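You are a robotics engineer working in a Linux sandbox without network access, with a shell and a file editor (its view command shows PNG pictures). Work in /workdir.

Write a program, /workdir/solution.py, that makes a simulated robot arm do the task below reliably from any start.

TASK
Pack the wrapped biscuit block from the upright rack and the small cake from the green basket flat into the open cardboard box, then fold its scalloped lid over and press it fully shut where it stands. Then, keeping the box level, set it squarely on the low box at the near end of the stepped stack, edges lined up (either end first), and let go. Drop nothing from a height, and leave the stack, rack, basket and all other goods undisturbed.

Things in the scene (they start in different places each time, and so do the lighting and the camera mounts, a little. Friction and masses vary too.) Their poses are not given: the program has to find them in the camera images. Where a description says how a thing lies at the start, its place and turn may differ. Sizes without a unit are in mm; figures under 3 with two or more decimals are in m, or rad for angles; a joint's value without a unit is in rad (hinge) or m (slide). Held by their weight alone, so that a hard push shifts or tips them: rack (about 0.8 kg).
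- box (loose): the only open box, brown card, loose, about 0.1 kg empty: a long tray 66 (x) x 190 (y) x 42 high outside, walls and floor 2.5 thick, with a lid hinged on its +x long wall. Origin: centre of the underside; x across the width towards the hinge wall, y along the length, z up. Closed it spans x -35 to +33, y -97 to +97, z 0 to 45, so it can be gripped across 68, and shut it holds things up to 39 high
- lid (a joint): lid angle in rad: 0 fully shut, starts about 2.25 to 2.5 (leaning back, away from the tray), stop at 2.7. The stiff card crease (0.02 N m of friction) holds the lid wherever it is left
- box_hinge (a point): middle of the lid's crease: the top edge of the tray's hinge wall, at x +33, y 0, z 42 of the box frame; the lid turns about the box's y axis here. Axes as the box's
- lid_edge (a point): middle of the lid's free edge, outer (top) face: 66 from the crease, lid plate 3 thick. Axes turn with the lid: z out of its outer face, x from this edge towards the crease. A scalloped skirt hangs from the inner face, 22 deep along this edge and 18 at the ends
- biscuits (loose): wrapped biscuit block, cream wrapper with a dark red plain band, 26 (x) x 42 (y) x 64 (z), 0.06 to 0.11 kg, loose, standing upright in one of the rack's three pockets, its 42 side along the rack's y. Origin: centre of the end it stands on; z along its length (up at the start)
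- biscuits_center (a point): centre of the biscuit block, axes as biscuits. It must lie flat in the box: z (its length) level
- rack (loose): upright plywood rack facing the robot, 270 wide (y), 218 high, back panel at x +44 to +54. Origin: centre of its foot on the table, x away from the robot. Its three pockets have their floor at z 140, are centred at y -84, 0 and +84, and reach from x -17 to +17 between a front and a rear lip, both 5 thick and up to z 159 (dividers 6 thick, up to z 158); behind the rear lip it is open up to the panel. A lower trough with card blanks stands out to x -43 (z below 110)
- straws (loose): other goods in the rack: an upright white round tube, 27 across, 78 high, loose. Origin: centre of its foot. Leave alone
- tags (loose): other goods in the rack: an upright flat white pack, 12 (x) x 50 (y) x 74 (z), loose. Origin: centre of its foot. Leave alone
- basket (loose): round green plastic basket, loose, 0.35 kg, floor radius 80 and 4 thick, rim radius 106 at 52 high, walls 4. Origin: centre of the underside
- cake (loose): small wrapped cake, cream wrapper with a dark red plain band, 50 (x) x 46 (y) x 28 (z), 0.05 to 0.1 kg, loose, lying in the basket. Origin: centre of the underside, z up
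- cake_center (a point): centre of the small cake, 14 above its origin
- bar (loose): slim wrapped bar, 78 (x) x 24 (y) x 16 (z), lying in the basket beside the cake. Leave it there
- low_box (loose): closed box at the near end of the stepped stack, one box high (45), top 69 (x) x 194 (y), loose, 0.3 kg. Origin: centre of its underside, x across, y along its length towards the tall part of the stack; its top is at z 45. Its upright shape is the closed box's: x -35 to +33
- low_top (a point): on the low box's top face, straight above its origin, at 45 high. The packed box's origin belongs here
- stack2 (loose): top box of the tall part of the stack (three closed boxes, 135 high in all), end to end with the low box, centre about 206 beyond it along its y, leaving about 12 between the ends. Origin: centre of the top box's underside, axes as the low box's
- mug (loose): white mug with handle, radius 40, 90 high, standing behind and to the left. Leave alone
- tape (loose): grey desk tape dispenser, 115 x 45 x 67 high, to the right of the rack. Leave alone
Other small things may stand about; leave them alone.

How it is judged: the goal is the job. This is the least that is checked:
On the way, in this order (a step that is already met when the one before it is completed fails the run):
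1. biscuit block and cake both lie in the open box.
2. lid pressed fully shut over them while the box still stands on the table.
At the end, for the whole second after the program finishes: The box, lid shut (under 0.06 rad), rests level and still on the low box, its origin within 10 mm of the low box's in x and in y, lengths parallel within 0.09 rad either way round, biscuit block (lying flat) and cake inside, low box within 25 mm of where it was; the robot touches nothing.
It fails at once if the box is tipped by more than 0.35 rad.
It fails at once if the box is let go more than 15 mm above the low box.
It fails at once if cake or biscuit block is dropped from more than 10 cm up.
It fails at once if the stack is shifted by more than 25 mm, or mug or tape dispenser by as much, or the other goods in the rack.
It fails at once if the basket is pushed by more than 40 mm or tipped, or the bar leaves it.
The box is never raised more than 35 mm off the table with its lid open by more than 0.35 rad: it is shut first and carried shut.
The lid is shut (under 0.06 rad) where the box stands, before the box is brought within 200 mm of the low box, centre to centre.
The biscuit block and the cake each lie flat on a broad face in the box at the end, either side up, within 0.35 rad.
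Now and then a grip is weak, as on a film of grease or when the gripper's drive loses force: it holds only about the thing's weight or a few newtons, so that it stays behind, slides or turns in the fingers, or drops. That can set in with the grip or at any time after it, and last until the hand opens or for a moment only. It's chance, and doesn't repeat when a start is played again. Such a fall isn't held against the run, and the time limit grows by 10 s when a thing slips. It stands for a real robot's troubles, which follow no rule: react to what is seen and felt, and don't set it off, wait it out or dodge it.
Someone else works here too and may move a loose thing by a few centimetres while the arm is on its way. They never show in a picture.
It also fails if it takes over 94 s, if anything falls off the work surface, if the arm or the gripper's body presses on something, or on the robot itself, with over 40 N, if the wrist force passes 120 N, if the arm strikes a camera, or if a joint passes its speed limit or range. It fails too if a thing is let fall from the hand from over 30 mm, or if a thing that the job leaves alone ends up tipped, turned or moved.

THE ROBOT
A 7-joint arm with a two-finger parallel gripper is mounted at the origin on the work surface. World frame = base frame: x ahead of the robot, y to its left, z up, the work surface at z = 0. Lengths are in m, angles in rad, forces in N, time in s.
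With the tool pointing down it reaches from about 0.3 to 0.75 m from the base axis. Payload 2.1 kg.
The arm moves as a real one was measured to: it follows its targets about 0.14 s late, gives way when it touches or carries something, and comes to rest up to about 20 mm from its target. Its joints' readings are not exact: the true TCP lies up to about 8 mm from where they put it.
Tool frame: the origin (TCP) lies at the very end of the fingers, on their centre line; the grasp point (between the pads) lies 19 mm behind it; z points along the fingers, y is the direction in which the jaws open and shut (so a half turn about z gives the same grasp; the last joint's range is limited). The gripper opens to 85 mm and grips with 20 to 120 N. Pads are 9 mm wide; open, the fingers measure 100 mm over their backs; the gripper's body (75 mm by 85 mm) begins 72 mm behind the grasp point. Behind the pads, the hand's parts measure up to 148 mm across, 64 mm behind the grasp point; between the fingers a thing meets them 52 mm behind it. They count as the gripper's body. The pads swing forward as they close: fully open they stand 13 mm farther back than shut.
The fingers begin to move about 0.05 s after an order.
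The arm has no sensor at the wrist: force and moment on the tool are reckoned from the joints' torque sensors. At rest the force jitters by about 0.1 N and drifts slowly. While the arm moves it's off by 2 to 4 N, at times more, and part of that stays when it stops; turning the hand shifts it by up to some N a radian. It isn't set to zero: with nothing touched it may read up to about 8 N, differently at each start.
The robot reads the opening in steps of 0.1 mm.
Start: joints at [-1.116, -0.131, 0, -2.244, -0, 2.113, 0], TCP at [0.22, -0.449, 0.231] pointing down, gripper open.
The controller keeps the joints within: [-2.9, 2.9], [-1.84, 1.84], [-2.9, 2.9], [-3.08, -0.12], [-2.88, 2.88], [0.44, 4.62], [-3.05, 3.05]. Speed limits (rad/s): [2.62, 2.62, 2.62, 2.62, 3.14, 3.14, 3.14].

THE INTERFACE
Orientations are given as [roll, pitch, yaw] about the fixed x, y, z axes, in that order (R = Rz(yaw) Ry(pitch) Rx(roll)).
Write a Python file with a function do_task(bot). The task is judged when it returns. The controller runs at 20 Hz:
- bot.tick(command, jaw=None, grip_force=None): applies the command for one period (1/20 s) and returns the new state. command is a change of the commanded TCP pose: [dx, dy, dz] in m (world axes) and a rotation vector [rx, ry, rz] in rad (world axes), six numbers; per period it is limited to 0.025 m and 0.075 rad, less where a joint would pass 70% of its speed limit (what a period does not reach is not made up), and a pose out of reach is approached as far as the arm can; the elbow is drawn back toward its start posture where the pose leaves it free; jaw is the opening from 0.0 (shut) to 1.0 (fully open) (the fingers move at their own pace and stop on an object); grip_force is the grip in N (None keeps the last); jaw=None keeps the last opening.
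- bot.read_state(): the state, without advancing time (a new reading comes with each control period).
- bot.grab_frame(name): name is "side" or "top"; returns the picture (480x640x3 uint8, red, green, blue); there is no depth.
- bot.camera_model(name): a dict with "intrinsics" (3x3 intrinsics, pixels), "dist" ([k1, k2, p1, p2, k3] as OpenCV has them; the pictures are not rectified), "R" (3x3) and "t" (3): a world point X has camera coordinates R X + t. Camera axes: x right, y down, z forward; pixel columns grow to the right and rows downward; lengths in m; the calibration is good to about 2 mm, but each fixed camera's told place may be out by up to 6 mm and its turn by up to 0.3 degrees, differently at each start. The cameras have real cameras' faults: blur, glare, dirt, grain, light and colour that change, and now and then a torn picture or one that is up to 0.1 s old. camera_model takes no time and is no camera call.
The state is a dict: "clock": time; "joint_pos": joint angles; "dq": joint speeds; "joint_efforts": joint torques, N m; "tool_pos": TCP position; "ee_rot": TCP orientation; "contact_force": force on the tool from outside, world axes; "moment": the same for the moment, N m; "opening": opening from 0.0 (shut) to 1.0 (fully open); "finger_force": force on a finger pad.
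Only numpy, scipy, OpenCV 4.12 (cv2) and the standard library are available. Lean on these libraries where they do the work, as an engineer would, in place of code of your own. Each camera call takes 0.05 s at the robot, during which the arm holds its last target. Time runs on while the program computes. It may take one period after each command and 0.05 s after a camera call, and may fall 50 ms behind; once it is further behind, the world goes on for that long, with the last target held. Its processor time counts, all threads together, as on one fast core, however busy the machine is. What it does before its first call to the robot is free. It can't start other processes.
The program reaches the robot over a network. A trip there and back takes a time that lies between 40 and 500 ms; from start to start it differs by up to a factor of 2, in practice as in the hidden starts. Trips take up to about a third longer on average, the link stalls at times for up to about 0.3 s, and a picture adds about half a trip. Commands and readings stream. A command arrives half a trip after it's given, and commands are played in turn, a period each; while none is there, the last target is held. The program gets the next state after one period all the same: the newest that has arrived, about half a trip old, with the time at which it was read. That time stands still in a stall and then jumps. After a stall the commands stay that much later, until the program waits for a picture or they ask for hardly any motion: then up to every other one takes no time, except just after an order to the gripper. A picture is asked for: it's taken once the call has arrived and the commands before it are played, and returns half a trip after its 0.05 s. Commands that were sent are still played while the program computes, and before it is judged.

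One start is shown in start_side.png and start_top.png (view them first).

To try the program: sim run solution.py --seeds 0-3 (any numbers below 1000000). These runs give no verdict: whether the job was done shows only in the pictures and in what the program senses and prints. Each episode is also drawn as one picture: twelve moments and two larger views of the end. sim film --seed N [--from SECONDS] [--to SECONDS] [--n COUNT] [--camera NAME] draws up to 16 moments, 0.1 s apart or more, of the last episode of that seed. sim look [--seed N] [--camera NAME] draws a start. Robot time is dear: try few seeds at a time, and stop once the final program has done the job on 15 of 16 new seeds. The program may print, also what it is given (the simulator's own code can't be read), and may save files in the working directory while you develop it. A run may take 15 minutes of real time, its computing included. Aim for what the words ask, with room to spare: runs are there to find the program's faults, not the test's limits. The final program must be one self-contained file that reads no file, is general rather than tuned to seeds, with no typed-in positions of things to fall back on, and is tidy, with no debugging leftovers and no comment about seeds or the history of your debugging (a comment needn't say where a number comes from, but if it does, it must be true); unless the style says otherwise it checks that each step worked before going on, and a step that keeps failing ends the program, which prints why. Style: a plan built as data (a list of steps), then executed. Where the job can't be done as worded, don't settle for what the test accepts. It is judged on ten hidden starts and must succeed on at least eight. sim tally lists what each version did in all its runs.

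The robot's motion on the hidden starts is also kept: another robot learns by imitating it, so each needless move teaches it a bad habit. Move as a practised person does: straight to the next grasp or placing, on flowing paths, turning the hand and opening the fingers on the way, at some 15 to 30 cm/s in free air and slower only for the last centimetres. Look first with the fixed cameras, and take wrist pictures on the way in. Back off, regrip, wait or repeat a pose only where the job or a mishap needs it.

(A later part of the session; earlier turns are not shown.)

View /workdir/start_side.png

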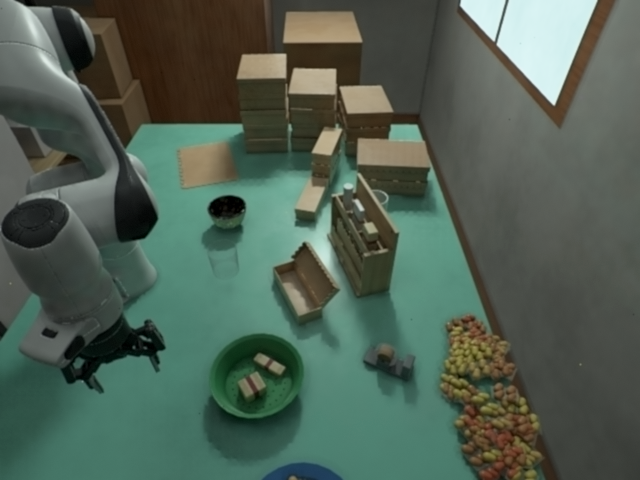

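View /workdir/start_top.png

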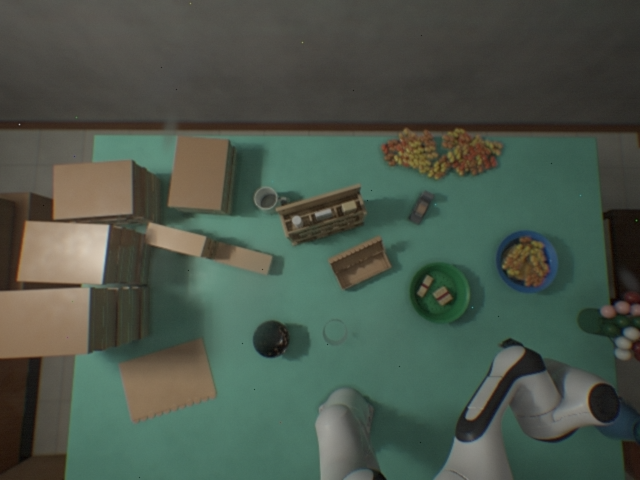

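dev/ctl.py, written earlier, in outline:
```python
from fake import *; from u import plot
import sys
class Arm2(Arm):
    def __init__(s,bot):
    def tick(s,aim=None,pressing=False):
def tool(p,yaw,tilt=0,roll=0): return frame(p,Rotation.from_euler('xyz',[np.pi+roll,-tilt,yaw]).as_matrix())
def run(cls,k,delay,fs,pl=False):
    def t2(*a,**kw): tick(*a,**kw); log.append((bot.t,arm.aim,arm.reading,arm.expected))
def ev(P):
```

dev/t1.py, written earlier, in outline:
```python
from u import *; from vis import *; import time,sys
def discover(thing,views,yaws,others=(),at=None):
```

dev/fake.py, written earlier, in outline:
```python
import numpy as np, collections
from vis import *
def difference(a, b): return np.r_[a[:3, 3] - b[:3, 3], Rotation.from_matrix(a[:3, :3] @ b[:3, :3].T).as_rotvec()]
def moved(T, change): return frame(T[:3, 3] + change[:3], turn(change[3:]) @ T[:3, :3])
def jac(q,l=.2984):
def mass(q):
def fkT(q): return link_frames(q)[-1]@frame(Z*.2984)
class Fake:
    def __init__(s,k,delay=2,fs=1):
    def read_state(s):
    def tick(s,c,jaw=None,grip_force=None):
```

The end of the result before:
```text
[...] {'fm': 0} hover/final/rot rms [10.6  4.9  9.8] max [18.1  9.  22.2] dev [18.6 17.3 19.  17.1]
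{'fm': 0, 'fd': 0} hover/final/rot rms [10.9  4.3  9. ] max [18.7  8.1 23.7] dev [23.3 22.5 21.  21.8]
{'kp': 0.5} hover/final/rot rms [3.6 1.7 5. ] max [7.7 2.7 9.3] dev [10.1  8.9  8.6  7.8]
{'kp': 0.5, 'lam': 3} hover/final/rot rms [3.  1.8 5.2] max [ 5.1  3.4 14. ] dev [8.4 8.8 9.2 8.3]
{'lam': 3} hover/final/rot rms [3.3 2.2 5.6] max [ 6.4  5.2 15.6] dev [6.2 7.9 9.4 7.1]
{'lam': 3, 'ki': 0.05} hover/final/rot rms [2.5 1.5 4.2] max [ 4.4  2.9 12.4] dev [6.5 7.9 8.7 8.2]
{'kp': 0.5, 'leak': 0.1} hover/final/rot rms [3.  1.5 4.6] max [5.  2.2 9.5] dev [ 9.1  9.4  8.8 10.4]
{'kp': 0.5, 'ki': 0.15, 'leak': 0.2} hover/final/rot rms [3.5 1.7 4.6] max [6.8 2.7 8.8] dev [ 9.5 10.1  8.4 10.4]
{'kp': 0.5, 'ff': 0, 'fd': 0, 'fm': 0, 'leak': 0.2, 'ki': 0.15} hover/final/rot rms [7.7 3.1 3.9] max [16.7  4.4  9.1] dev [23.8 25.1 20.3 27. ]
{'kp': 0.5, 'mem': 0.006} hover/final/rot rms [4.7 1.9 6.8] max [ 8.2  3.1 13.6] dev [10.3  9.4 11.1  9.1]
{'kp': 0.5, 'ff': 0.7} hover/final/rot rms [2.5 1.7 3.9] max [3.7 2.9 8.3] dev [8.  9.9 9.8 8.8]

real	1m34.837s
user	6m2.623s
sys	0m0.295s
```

```bash
cd /workdir/dev; export OMP_NUM_THREADS=1 OPENBLAS_NUM_THREADS=1; 
python3 ctl.py "[dict(kp=.4,ff=.85,lam=2,ki=.07,leak=.08),dict(kp=.5,ff=.85,lam=0,ki=.08,leak=.1),dict(kp=.3,ff=.85,lam=3,ki=.05,leak=.1),dict(kp=.3,ff=.85,lam=3,ki=.05,leak=.1,mem=.001),dict(kp=.3,ff=.85,lam=3,ki=.05,leak=.1,slow=.002),dict(kp=.3,ff=.85,lam=3,ki=.05,leak=.1,fm=.8),dict(kp=.3,ff=.85,lam=3,ki=.05,leak=.1,tau=.1),dict(kp=.3,ff=.85,lam=3,ki=.05,leak=.1,tau=.17)]"
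python3 - <<'E'
from ctl import *
Arm2.P.update(kp=.3,ff=.85,lam=3,ki=.05,leak=.1); print(run(Arm2,1,7,1))
E
```

```bash
cd /workdir/dev; export OMP_NUM_THREADS=1 OPENBLAS_NUM_THREADS=1; cat > hfit.py <<'E'
from t1 import *; import glob
from fake import jac
class Hand(Thing):
    def __init__(s,st,blocks,err=np.zeros(3)):
        super().__init__(blocks,warmth=0,spacing=.004); s.T=frame(st['tool_pos'],Rotation.from_euler('xyz',st['ee_rot']).as_matrix()); s.pose=np.array(err,float)
    frame=property(lambda s:frame(s.pose)@s.T)
    def motions(s,p,part): return np.broadcast_to(np.eye(3),(len(p),3,3))
    looseness=np.array([.006]*3)
P0=dict(base_z=-122,base_r=37,palm_z=-91,palm_x=17,palm_y=30,neck_z=-110,neck_x=22,neck_y=36,fw=14,fo=9,fth=7,fend=20,kw=24,kth=11,k0y=-5,k0z=2,k1y=22,k1z=-7.5,cw=24,cth=10,c0y=18,c0z=-6.5,c1y=0,c1z=-3,sw=37,sth=9,dw=18,dth=10,dz=0,padw=9,padt=7.5,sz=0,sy=0)
def blocks(gap,p):
    swing = np.arcsin((gap / MM / 2 - 5.5) / 57.5); lean = np.arcsin(37 / 57.5) - swing
    ky, kz = 13.2 + 57.5 * np.sin(swing), -101.6 + 57.5 * np.cos(swing)
    crank = (30.6 + 31.7 * np.cos(lean - 0.12), -107.6 + 31.7 * np.sin(lean - 0.12))
    pad, tip = gap / MM / 2, kz + 44.4; r=p['base_r']; w=r*.414
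    B=[block((-p['palm_x'],p['palm_x']),(-p['palm_y'],p['palm_y']),(-135,p['palm_z'])),block((-p['neck_x'],p['neck_x']),(-p['neck_y'],p['neck_y']),(-135,p['neck_z']))]
    B+=[block((-r,r),(-w,w),(-191,p['base_z']),frame(rotation=turn(Z*k*np.pi/4))) for k in range(4)]
    for s in(-1,1):
        B+=[block((-p['padw']/2,p['padw']/2),(s*pad,s*(pad+p['padt'])),(tip-38,tip)),
            strut((s*(pad+p['fo']),tip-p['fend']),(s*(pad+p['fo']),kz),p['fw'],p['fth']),
            strut((s*(ky+p['k0y']),kz+p['k0z']),(s*(ky+p['k1y']),kz+p['k1z']),p['kw'],p['kth']),
            strut((s*(ky+p['c0y']),kz+p['c0z']),(s*(crank[0]+p['c1y']),crank[1]+p['c1z']),p['cw'],p['cth']),
            strut((s*13.2,-101.6),(s*(ky+p['sy']),kz+p['sz']),p['sw'],p['sth']),
            strut((s*30.6,-107.6+p['dz']),(s*crank[0],crank[1]+p['dz']),p['dw'],p['dth'])]
    return B
data=[]
for k,(f,s) in enumerate((('../data/exp1_0.02814.pkl',0),(glob.glob('../data/exp2*')[0],3))):
    e=pickle.load(open(f,'rb')); things,views,sc,tm=survey(load(s))
    for p in e['pics']:
        st=p['state']
        if np.abs(st['dq']).max()>.03: print('moving',k,np.abs(st['dq']).max())
        vs=[View(v.camera,p[v.camera.name]) for v in views]
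        for v in vs: v.hide_arm(link_frames(st['joint_pos']))
        data.append((k,p,vs,np.c_[jac(st['joint_pos'])[:3]*.003,np.eye(3)*.003]))
if __name__=='__main__':
  p=dict(P0); names=[n for n in p if n not in('padw','padt')]; E=np.zeros((2,10)); ex=np.zeros((len(data),3))
  for it in range(14):
    rows=[]; reach=4 if it<4 else 3 if it<8 else 2
    for i,(k,pic,vs,G) in enumerate(data):
        st=pic['state']; gap=st['opening']*.085; h=Hand(st,blocks(gap,p),G@E[k]+ex[i]); S=h.solid()
        alts=[Solid(blocks(gap,{**p,n:p[n]+.5}),h.frame) for n in names]
        for v in vs:
            o=Outline(h,v); off,w,g=o.measure(reach); u=np.einsum('nij,ni->nj',S.axes[o.part],o.points-S.centres[o.part])/S.halves[o.part]
            J=np.zeros((len(g),len(names)+20+3*len(data)))
            for j,a in enumerate(alts): J[:,j]=((a.centres[o.part]+np.einsum('nij,nj->ni',a.axes[o.part],u*a.halves[o.part])-o.points)*g).sum(1)*2
            J[:,len(names)+10*k:][:,:10]=g@G; J[:,len(names)+20+3*i:][:,:3]=g
            tipw=np.where(np.isin(o.part,(6,12)),3,1)
            rows.append((J,off,w*tipw))
    doubt=np.r_[[3]*len(names),[1]*20,[.0006]*3*len(data)]
    if it<2: doubt[:len(names)]=.3
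    pull=np.r_[[(P0[n]-p[n])*.3 for n in names],-E.ravel(),-ex.ravel()]
    step,_=robust_step(*map(np.concatenate,zip(*rows)),np.diag(doubt**-2.),pull)
    for j,n in enumerate(names): p[n]+=step[j]
    E+=step[len(names):][:20].reshape(2,10); ex+=step[len(names)+20:].reshape(-1,3)
    o,w=[np.concatenate([r[c] for r in rows]) for c in(1,2)]; print(it,np.average(np.abs(o),weights=w))
  print({n:round(float(v),1) for n,v in p.items()}); pickle.dump(p,open('hp.pkl','wb'))
  A=[]
  for i,(k,pic,vs,G) in enumerate(data):
    st=pic['state']; h=Hand(st,blocks(st['opening']*.085,p),G@E[k]+ex[i]); print(k,G@E[k]*1e3,ex[i]*1e3)
    A.append(overlay(pic['side'],vs[0],[h],k=4,size=(96,96),centre=apply(h.frame,(0,0,-.06))))
    if st['ee_rot'][1]<-.7 and len(A)<25 : A.append(overlay(pic['top'],vs[1],[h],k=4,size=(96,96),centre=apply(h.frame,(0,0,-.06))))
  save('b',grid(A[:25],5))
E
python3 hfit.py
```

View /workdir/pics/b.png

```text
{'kp': 0.4, 'ff': 0.85, 'lam': 2, 'ki': 0.07, 'leak': 0.08} hover/final/rot rms [2.3 1.5 2.6] max [3.9 2.1 6.9] dev [7.6 9.  7.8 8.3]
{'kp': 0.5, 'ff': 0.85, 'lam': 0, 'ki': 0.08, 'leak': 0.1} hover/final/rot rms [2.5 1.6 4.1] max [ 4.8  3.1 10.2] dev [8.2 9.3 8.1 8.8]
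{'kp': 0.3, 'ff': 0.85, 'lam': 3, 'ki': 0.05, 'leak': 0.1} hover/final/rot rms [2.2 1.6 3.5] max [ 3.8  2.2 11.3] dev [6.9 8.9 7.3 8.4]
{'kp': 0.3, 'ff': 0.85, 'lam': 3, 'ki': 0.05, 'leak': 0.1, 'mem': 0.001} hover/final/rot rms [2.2 1.7 2.9] max [3.9 2.8 6.4] dev [6.5 8.8 7.  8.2]
{'kp': 0.3, 'ff': 0.85, 'lam': 3, 'ki': 0.05, 'leak': 0.1, 'slow': 0.002} hover/final/rot rms [2.2 1.6 3.6] max [ 4.   2.3 11.4] dev [6.9 9.1 7.2 8.6]
{'kp': 0.3, 'ff': 0.85, 'lam': 3, 'ki': 0.05, 'leak': 0.1, 'fm': 0.8} hover/final/rot rms [2.1 1.3 3.5] max [ 3.   2.1 11.1] dev [5.5 6.7 5.9 6.6]
{'kp': 0.3, 'ff': 0.85, 'lam': 3, 'ki': 0.05, 'leak': 0.1, 'tau': 0.1} hover/final/rot rms [2.  1.2 3.4] max [ 3.2  1.9 11.8] dev [5.  7.4 4.9 6. ]
{'kp': 0.3, 'ff': 0.85, 'lam': 3, 'ki': 0.05, 'leak': 0.1, 'tau': 0.17} hover/final/rot rms [2.9 2.4 3. ] max [4.8 3.  6.2] dev [ 9.9 11.  10.1 11.4]
(array([[5. , 0.9, 3.1],
       [6.6, 1.5, 4.4],
       [5.6, 1.5, 3. ],
       [5.1, 1.5, 3.9],
       [3.2, 1.6, 2.8],
       [0.7, 2.6, 4.5],
       [3.6, 0.9, 2.2]]), np.float64(10.389319453283429))
```

```text
0 1.319597404422622
1 0.9542349972053377
2 0.91902652840668
3 0.7524198719912066
4 0.5368763994790408
5 0.5115578560982594
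6 0.492859248096158
7 0.4900693468666662
8 0.4133815847849001
9 0.4099475798346363
10 0.40922737245179713
11 0.4080753694453853
12 0.4088117192135052
13 0.40862468127627544
{'base_z': -126.0, 'base_r': 34.0, 'palm_z': -93.2, 'palm_x': 11.5, 'palm_y': 29.5, 'neck_z': -113.3, 'neck_x': 13.2, 'neck_y': 36.7, 'fw': 13.4, 'fo': 8.0, 'fth': 9.8, 'fend': 24.7, 'kw': 18.1, 'kth': 6.7, 'k0y': -4.0, 'k0z': -11.0, 'k1y': 14.6, 'k1z': -21.9, 'cw': 23.8, 'cth': 10.0, 'c0y': 17.3, 'c0z': -20.2, 'c1y': 0.8, 'c1z': -19.9, 'sw': 25.6, 'sth': 7.5, 'dw': 17.0, 'dth': 12.7, 'dz': -7.4, 'padw': 9.0, 'padt': 7.5, 'sz': -20.1, 'sy': -0.0}
0 [-3.5309  0.0303  0.562 ] [ 0.1214 -0.0696  0.09  ]
0 [-3.5598 -2.6073  0.6353] [-0.0169  0.1408  0.0761]
0 [-3.7017 -2.6627  0.699 ] [-0.0452  0.1003  0.0537]
0 [-2.923  -2.5702  0.8559] [-0.0151  0.0479  0.0558]
0 [-1.5796 -2.9722  0.964 ] [-0.0713  0.0857  0.1422]
0 [-1.5565 -2.9689  0.9304] [0.2494 0.1565 0.0874]
0 [-0.6611 -5.2121 -0.2998] [-0.7304 -0.2621 -0.4696]
0 [ 2.3115 -4.9508  0.6388] [ 0.5578 -0.1864  0.0562]
1 [-3.9358  0.2661 -0.2595] [0.904  0.6106 0.3172]
1 [-3.9615 -1.7415 -0.4647] [-0.5276 -0.0357  0.0103]
1 [-3.8463 -1.666  -0.1205] [ 0.5784 -0.1062 -0.2832]
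1 [-3.3449 -1.5559 -0.3588] [0.1722 0.1713 0.0051]
1 [-3.2589 -2.086  -0.3513] [0.0852 0.0749 0.044 ]
1 [-3.1905 -2.0042 -0.3592] [-0.0455  0.1054  0.0532]
1 [-2.8927 -2.3062 -0.3942] [-0.3075  0.0313  0.0051]
1 [-1.9548 -1.7263 -0.2201] [-0.5412  0.1709  0.2118]
1 [-1.0138 -1.2464 -0.0946] [ 0.035  -0.2723 -0.2309]
1 [-1.1401 -1.7343 -0.1467] [ 0.1736 -0.345  -0.3033]
1 [-2.1779 -2.928  -0.3895] [-0.8076 -0.1285 -0.1852]
1 [-2.1538 -2.9343 -0.3328] [-0.3985 -0.5985  0.2318]
1 [ 1.3479 -2.3787  0.7824] [-0.0058  0.4546  0.2405]
1 [ 0.712  -1.7648 -0.6326] [ 0.6966 -0.0497 -0.1001]
```

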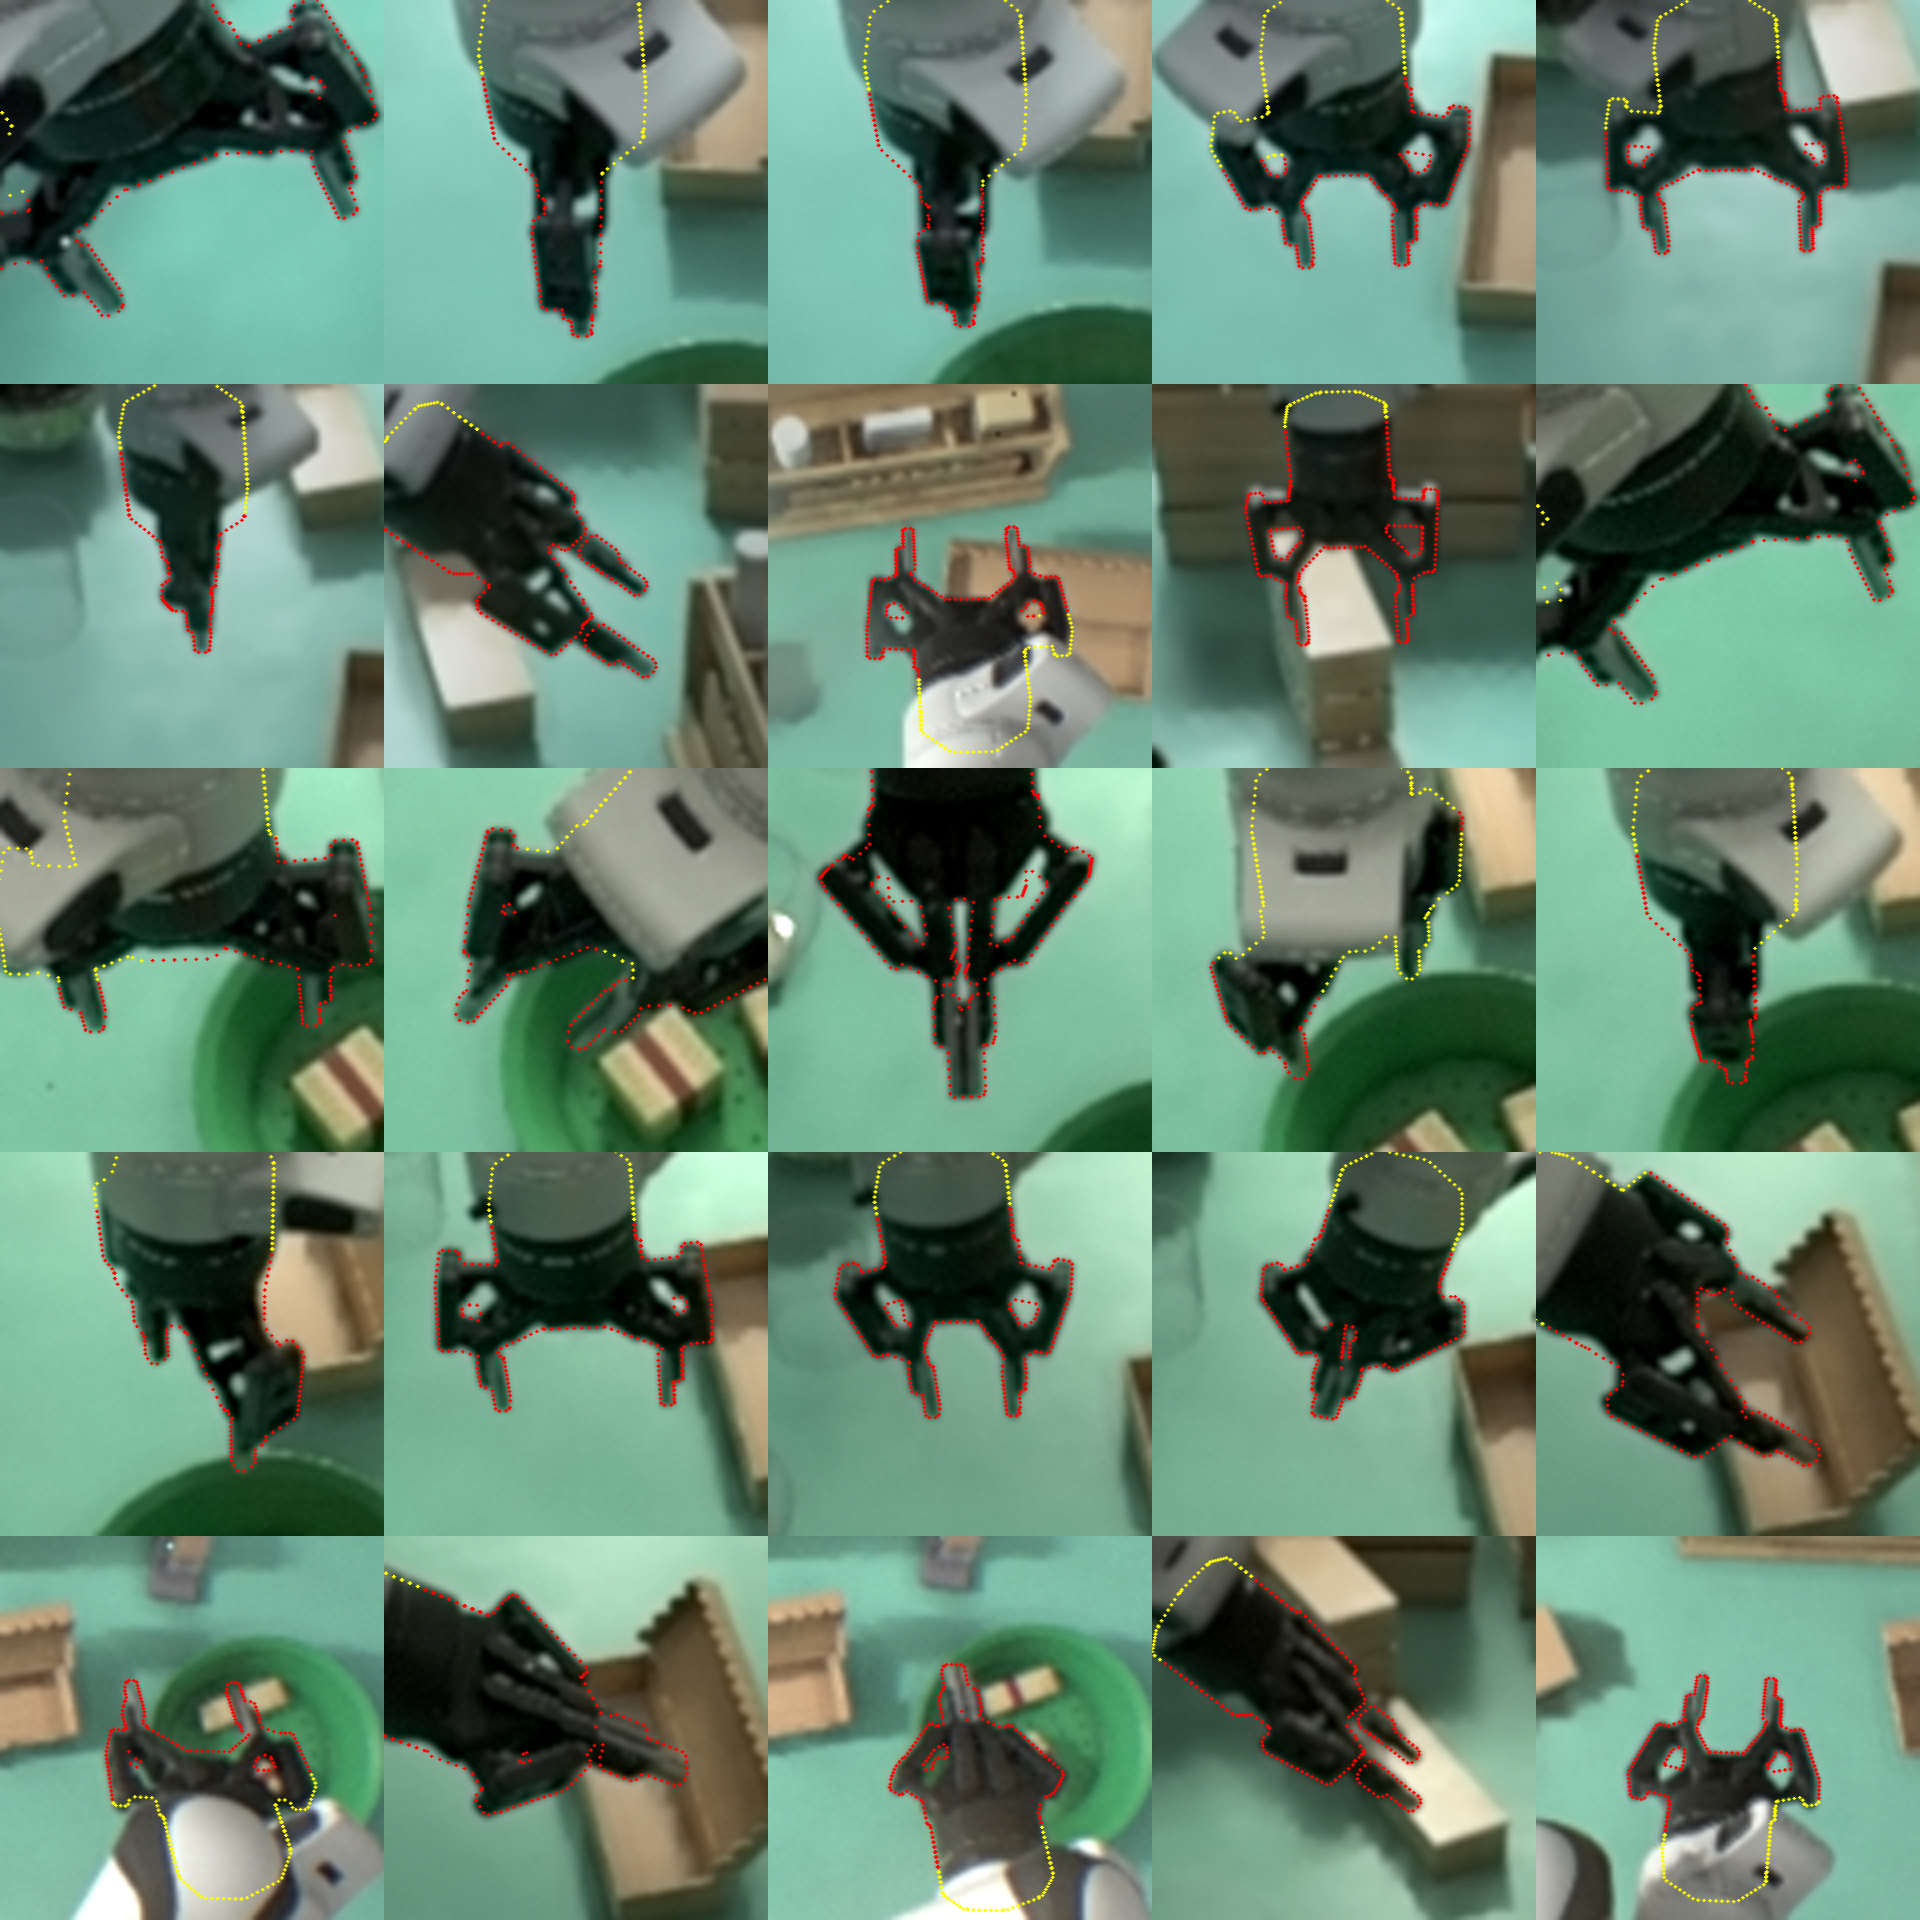

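```bash
cd /workdir/dev; export OMP_NUM_THREADS=1 OPENBLAS_NUM_THREADS=1; cat > rfit.py <<'E'
from t1 import *
P0=dict(sx=-32,sz=160,sy=127,tz=30,tx=-43,tth=6,ty=135,lz=135)
def rb(p): return [block((44,54),(-135,135),(0,218)),block((p['sx'],44),(-135,-p['sy']),(0,p['sz'])),block((p['sx'],44),(p['sy'],135),(0,p['sz'])),
   block((-22,-17),(-127,127),(p['lz'],159)),block((17,22),(-127,127),(135,159)),block((-20,44),(-127,127),(0,140)),block((p['tx'],44),(-p['ty'],p['ty']),(0,p['tz']))]
D=[]
for s in range(20):
    d=load(s); things,views,sc,tm=survey(d); D.append((d,things,views))
p=dict(P0); names=list(p)
for it in range(6):
    rows=[]
    for d,things,views in D:
        rack=things[0]; rack.blocks=rb(p); refine([rack],views,[things[1].solid()],reaches=(2,)); S=rack.solid(); alts=[Solid(rb({**p,n:p[n]+.5}),rack.frame) for n in names]
        for v in views:
            o=Outline(rack,v,[things[1].solid()]); off,w,g=o.measure(3); u=np.einsum('nij,ni->nj',S.axes[o.part],o.points-S.centres[o.part])/S.halves[o.part]
            rows.append((np.stack([((a.centres[o.part]+np.einsum('nij,nj->ni',a.axes[o.part],u*a.halves[o.part])-o.points)*g).sum(1)*2 for a in alts],1),off,w))
    step,_=robust_step(*map(np.concatenate,zip(*rows)),np.eye(len(names))/9,np.zeros(len(names)))
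    for j,n in enumerate(names): p[n]+=step[j]
print(p)
acc=[0,0,0];n=[0,0,0]
for s,(d,things,views) in enumerate(D):
    rack,box,low,tall,bas=things; Ti=np.linalg.inv(rack.frame)
    e=apply(Ti@box.frame@frame(HINGE,turn(Y*box.pose[3])),[(-.068,y,.003) for y in(-.097,0,.097)])
    print(s,'rack',rack.pose,'lid edge in rack',np.round(e[:,:2].ravel()*1e3),round(e[0,2]*1e3),'low',low.pose,'tall',np.round(apply(np.linalg.inv(low.frame),tall.frame[:3,3])[:2]*1e3,1),round(tall.pose[2]-low.pose[2],3),'bas',bas.pose[:2])
    yy,zz=np.meshgrid(np.arange(.15,-.15,-.0005),np.arange(.23,-.01,-.0005))
    if rack.pose[2]>.05:
        acc[0]=acc[0]+lookup(d['side'][0].astype(np.float32),views[0].camera.project(apply(rack.frame,np.stack([yy*0-.03,yy,zz],-1)))); n[0]+=1
    acc[1]=acc[1]+lookup(d['top'][0].astype(np.float32),views[1].camera.project(apply(rack.frame,np.stack([yy*0-.03,yy,zz],-1)))); n[1]+=1
    acc[2]=acc[2]+lookup(d['side'][0].astype(np.float32),views[0].camera.project(apply(rack.frame,np.stack([-yy,yy*0-.135,zz],-1)))); n[2]+=1
save('a',np.hstack([np.clip(a/k*1.6,0,255).astype(np.uint8) for a,k in zip(acc,n)]))
E
python3 rfit.py
```

View /workdir/pics/a.png

```text
{'sx': np.float64(-31.001935730542765), 'sz': np.float64(160.06464300385886), 'sy': np.float64(135.28843897063612), 'tz': np.float64(0.41068134075586676), 'tx': np.float64(-43.817748612206536), 'tth': np.float64(6.000000000000178), 'ty': np.float64(136.12891958530395), 'lz': np.float64(134.90278442763426)}
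0 rack [0.6832 0.0077 0.1415] lid edge in rack [-123. -223. -100. -129.  -78.  -34.] 84 low [0.4704 0.2285 0.2196] tall [ -0.6 207.5] 0.017 bas [ 0.5099 -0.4437]
1 rack [ 0.6944 -0.0089 -0.0918] lid edge in rack [ -57.   41.  -85.  134. -113.  227.] 92 low [ 0.4284  0.248  -0.148 ] tall [ -0.3 206.3] 0.009 bas [ 0.5332 -0.2584]
2 rack [ 0.7222  0.0005 -0.079 ] lid edge in rack [-108. -268.  -80. -176.  -51.  -83.] 87 low [0.4326 0.2455 0.0303] tall [  1.7 208.5] -0.013 bas [ 0.3898 -0.371 ]
3 rack [ 0.7026  0.0474 -0.0229] lid edge in rack [ -55. -265.  -77. -171. -100.  -76.] 91 low [0.5367 0.3689 0.443 ] tall [  1.7 206.8] 0.005 bas [ 0.5047 -0.3792]
4 rack [0.6809 0.1208 0.2101] lid edge in rack [ -67. -120.  -59.  -23.  -51.   73.] 87 low [0.424  0.358  0.4445] tall [ -4.3 205.7] -0.002 bas [ 0.4059 -0.2427]
5 rack [ 0.7017 -0.0163  0.0335] lid edge in rack [-113.  -64.  -98.   32.  -84.  128.] 93 low [ 0.525   0.2513 -0.2679] tall [ -2.7 206.1] 0.015 bas [ 0.4469 -0.3843]
6 rack [ 0.7018 -0.0636  0.0528] lid edge in rack [-149. -151. -124.  -58.  -98.   36.] 82 low [ 0.4575  0.3405 -0.2078] tall [ -3.3 206.5] 0.027 bas [ 0.4706 -0.383 ]
7 rack [0.585  0.0411 0.1876] lid edge in rack [-105. -228.  -82. -134.  -59.  -39.] 90 low [ 0.4438  0.3594 -0.1884] tall [  2.2 206.5] 0.02 bas [ 0.5675 -0.3159]
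8 rack [ 0.6307 -0.0211 -0.2011] lid edge in rack [-29. -72. -47.  23. -65. 118.] 83 low [0.486  0.3648 0.4694] tall [  4.3 206.3] -0.007 bas [ 0.4942 -0.3645]
9 rack [ 0.7031  0.0537 -0.079 ] lid edge in rack [ -70. -322.  -67. -225.  -63. -128.] 85 low [0.5157 0.3935 0.3863] tall [ -2.  205.1] -0.022 bas [ 0.3936 -0.3961]
10 rack [0.7184 0.0113 0.1122] lid edge in rack [-117. -202.  -86. -109.  -56.  -17.] 88 low [0.4436 0.3087 0.0693] tall [ -1.1 206.2] -0.005 bas [ 0.4695 -0.3864]
11 rack [ 0.6821 -0.0884  0.0969] lid edge in rack [-99. -42. -88.  55. -78. 151.] 92 low [0.4939 0.3809 0.3894] tall [ -4.8 205.5] -0.004 bas [ 0.4984 -0.4326]
12 rack [ 0.704  -0.0174 -0.0018] lid edge in rack [-85.  24. -72. 120. -60. 216.] 90 low [0.3742 0.2638 0.007 ] tall [ -4.5 207.2] 0.005 bas [ 0.5885 -0.263 ]
13 rack [ 0.6652 -0.0116  0.1906] lid edge in rack [-121. -152.  -95.  -58.  -69.   35.] 92 low [0.4366 0.2716 0.0897] tall [  0.2 207.5] -0.004 bas [ 0.482 -0.344]
14 rack [0.6898 0.0044 0.022 ] lid edge in rack [-114. -229.  -91. -135.  -67.  -41.] 85 low [ 0.4843  0.2162 -0.3185] tall [  1.6 208.3] -0.008 bas [ 0.3672 -0.3999]
15 rack [ 0.6603 -0.0445 -0.1411] lid edge in rack [-137. -203. -120. -107. -103.  -12.] 86 low [0.4225 0.3154 0.3056] tall [ -1.4 207. ] 0.001 bas [ 0.4082 -0.3843]
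16 rack [0.5959 0.1216 0.0446] lid edge in rack [-113. -234.  -84. -141.  -55.  -49.] 85 low [0.4532 0.3549 0.4411] tall [ -0.9 205.8] 0.019 bas [ 0.3631 -0.3197]
17 rack [ 0.6718 -0.0003 -0.0947] lid edge in rack [-122. -134. -132.  -38. -142.   59.] 91 low [ 0.4395  0.2666 -0.1092] tall [ -1.8 207.1] 0.0 bas [ 0.5439 -0.3154]
18 rack [0.6999 0.1324 0.0434] lid edge in rack [ -96. -192.  -89.  -95.  -82.    2.] 81 low [ 0.4567  0.3068 -0.4752] tall [ -2.9 206.7] -0.011 bas [ 0.4284 -0.4601]
19 rack [ 0.7154  0.02   -0.1134] lid edge in rack [-138.  -41. -131.   55. -123.  152.] 90 low [0.6065 0.3564 0.3199] tall [ -3.5 205.6] -0.014 bas [ 0.4735 -0.3163]
```

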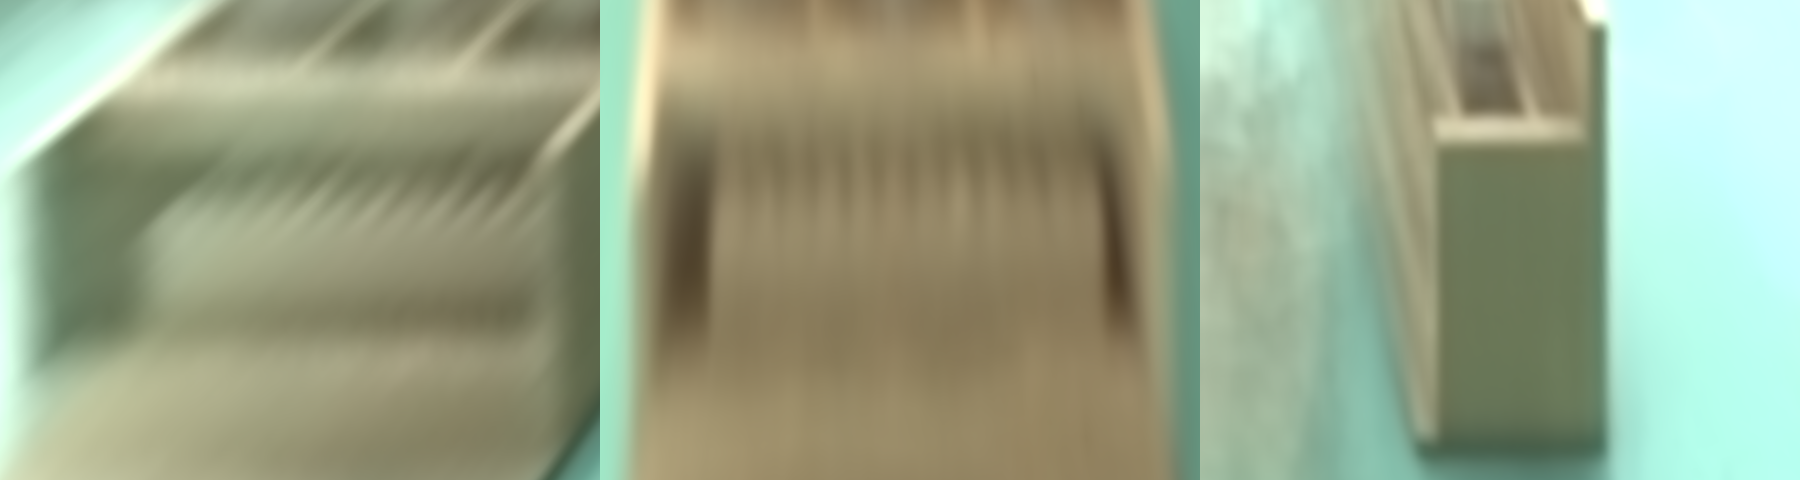

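```bash
cd /workdir/dev; export OMP_NUM_THREADS=1 OPENBLAS_NUM_THREADS=1
sed -i 's/^P0=.*/P0=dict(base_z=-126,base_r=34,palm_z=-94,palm_x=12,palm_y=25,neck_z=-113,neck_x=14,neck_y=37,fw=13,fo=8,fth=10,fend=25,kw=18,kth=8,k0y=-4,k0z=-12,k1y=18,k1z=-21,cw=24,cth=10,c0y=17,c0z=-20,c1y=0,c1z=-20,sw=26,sth=8,dw=17,dth=11,dz=-14,padw=9,padt=7.5,sz=-15,sy=0,s0=-15,f1=-13)/; s/strut((s\*13.2,-101.6)/strut((s*13.2,-101.6+p["s0"])/; s/(s\*(pad+p\[.fo.\]),kz)/(s*(pad+p["fo"]),kz+p["f1"])/' hfit.py; python3 hfit.py | sed -n '14,15p'
python3 - <<'E'
from t1 import *
A=[]
for s in range(20):
    d=load(s); things,views,sc,tm=survey(d); rack,box,low,tall,bas=things; out=[]
    for v in views:
        P=apply(rack.frame,[[(x,y+dy,.206) for x in(-.005,0,.005) for dy in(-.008,0,.008)] for y in(-.084,0,.084)]); px=v.camera.project(P)
        out+=[lookup(v.yellow,px).mean(1),lookup(v.warm,px).mean(1)]
    print(s,*np.round(out,2))
    xx,yy=np.meshgrid(np.arange(-.1,.1,.00105),np.arange(.1,-.1,-.00105))
    A.append(np.hstack([lookup(d[v.camera.name][0],v.camera.project(np.stack([xx+bas.pose[0],yy+bas.pose[1],xx*0+.03],-1))) for v in views]))
save('a',grid(A,5))
E
```

View /workdir/pics/a.png

```text
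13 0.4068440360614708
{'base_z': -143.7, 'base_r': 33.9, 'palm_z': -99.5, 'palm_x': 16.3, 'palm_y': 26.4, 'neck_z': -115.2, 'neck_x': 9.3, 'neck_y': 38.0, 'fw': 13.5, 'fo': 8.1, 'fth': 9.6, 'fend': 25.6, 'kw': 16.0, 'kth': 8.4, 'k0y': -3.5, 'k0z': -13.8, 'k1y': 16.9, 'k1z': -23.5, 'cw': 23.7, 'cth': 10.2, 'c0y': 17.4, 'c0z': -21.0, 'c1y': 0.6, 'c1z': -20.4, 'sw': 25.1, 'sth': 9.6, 'dw': 8.7, 'dth': 8.8, 'dz': -15.4, 'padw': 9.0, 'padt': 7.5, 'sz': -17.4, 'sy': 0.5, 's0': -10.4, 'f1': -13.1}
0 [0.19 0.05 0.07] [ 0.01 -0.05 -0.07] [0.23 0.06 0.04] [ 0.06 -0.02 -0.02]
1 [0.03 0.19 0.04] [-0.06 -0.03 -0.15] [0.04 0.21 0.04] [-0.04  0.02 -0.05]
2 [ 0.13  0.03 -0.  ] [ 0.03 -0.03 -0.04] [0.31 0.11 0.12] [ 0.09 -0.01 -0.01]
3 [0.11 0.16 0.22] [-0.01 -0.02  0.04] [0.06 0.04 0.24] [-0.01 -0.01  0.07]
4 [0.24 0.15 0.19] [0.09 0.   0.02] [0.29 0.1  0.09] [ 0.08 -0.01 -0.01]
5 [0.02 0.02 0.08] [-0.03 -0.    0.01] [-0.02 -0.01  0.16] [-0.03 -0.02  0.01]
6 [0.08 0.19 0.07] [-0.07  0.02 -0.09] [0.11 0.24 0.12] [0.02 0.1  0.03]
7 [0.05 0.16 0.07] [-0.08 -0.02 -0.13] [0.09 0.28 0.07] [0.01 0.08 0.01]
8 [0.14 0.06 0.03] [-0.03 -0.09 -0.08] [0.26 0.08 0.09] [0.09 0.02 0.02]
9 [-0.01  0.04  0.02] [-0.05  0.   -0.05] [0.05 0.26 0.07] [-0.    0.05  0.01]
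10 [0.05 0.05 0.12] [-0.05 -0.05 -0.01] [0.05 0.06 0.22] [0.02 0.03 0.08]
11 [0.1  0.05 0.06] [ 0.01 -0.05 -0.09] [0.26 0.12 0.1 ] [ 0.04 -0.   -0.01]
12 [0.18 0.07 0.04] [-0.07 -0.16 -0.15] [0.25 0.07 0.09] [0.09 0.01 0.01]
13 [0.04 0.12 0.03] [-0.14 -0.06 -0.13] [0.08 0.27 0.09] [0.02 0.07 0.02]
14 [0.03 0.01 0.07] [-0.09 -0.06 -0.03] [0.06 0.07 0.26] [-0.02 -0.02  0.06]
15 [0.05 0.2  0.06] [-0.04  0.04 -0.06] [0.07 0.27 0.07] [-0.01  0.07 -0.  ]
16 [0.04 0.06 0.16] [0.02 0.03 0.02] [0.1  0.08 0.26] [0.02 0.02 0.09]
17 [0.12 0.21 0.06] [ 0.    0.08 -0.  ] [0.06 0.24 0.07] [-0.01  0.07 -0.01]
18 [0.06 0.03 0.03] [0.02 0.02 0.01] [0.22 0.02 0.04] [0.05 0.02 0.03]
19 [0.14 0.05 0.03] [ 0.06 -0.01 -0.01] [0.25 0.07 0.09] [0.08 0.01 0.01]
```

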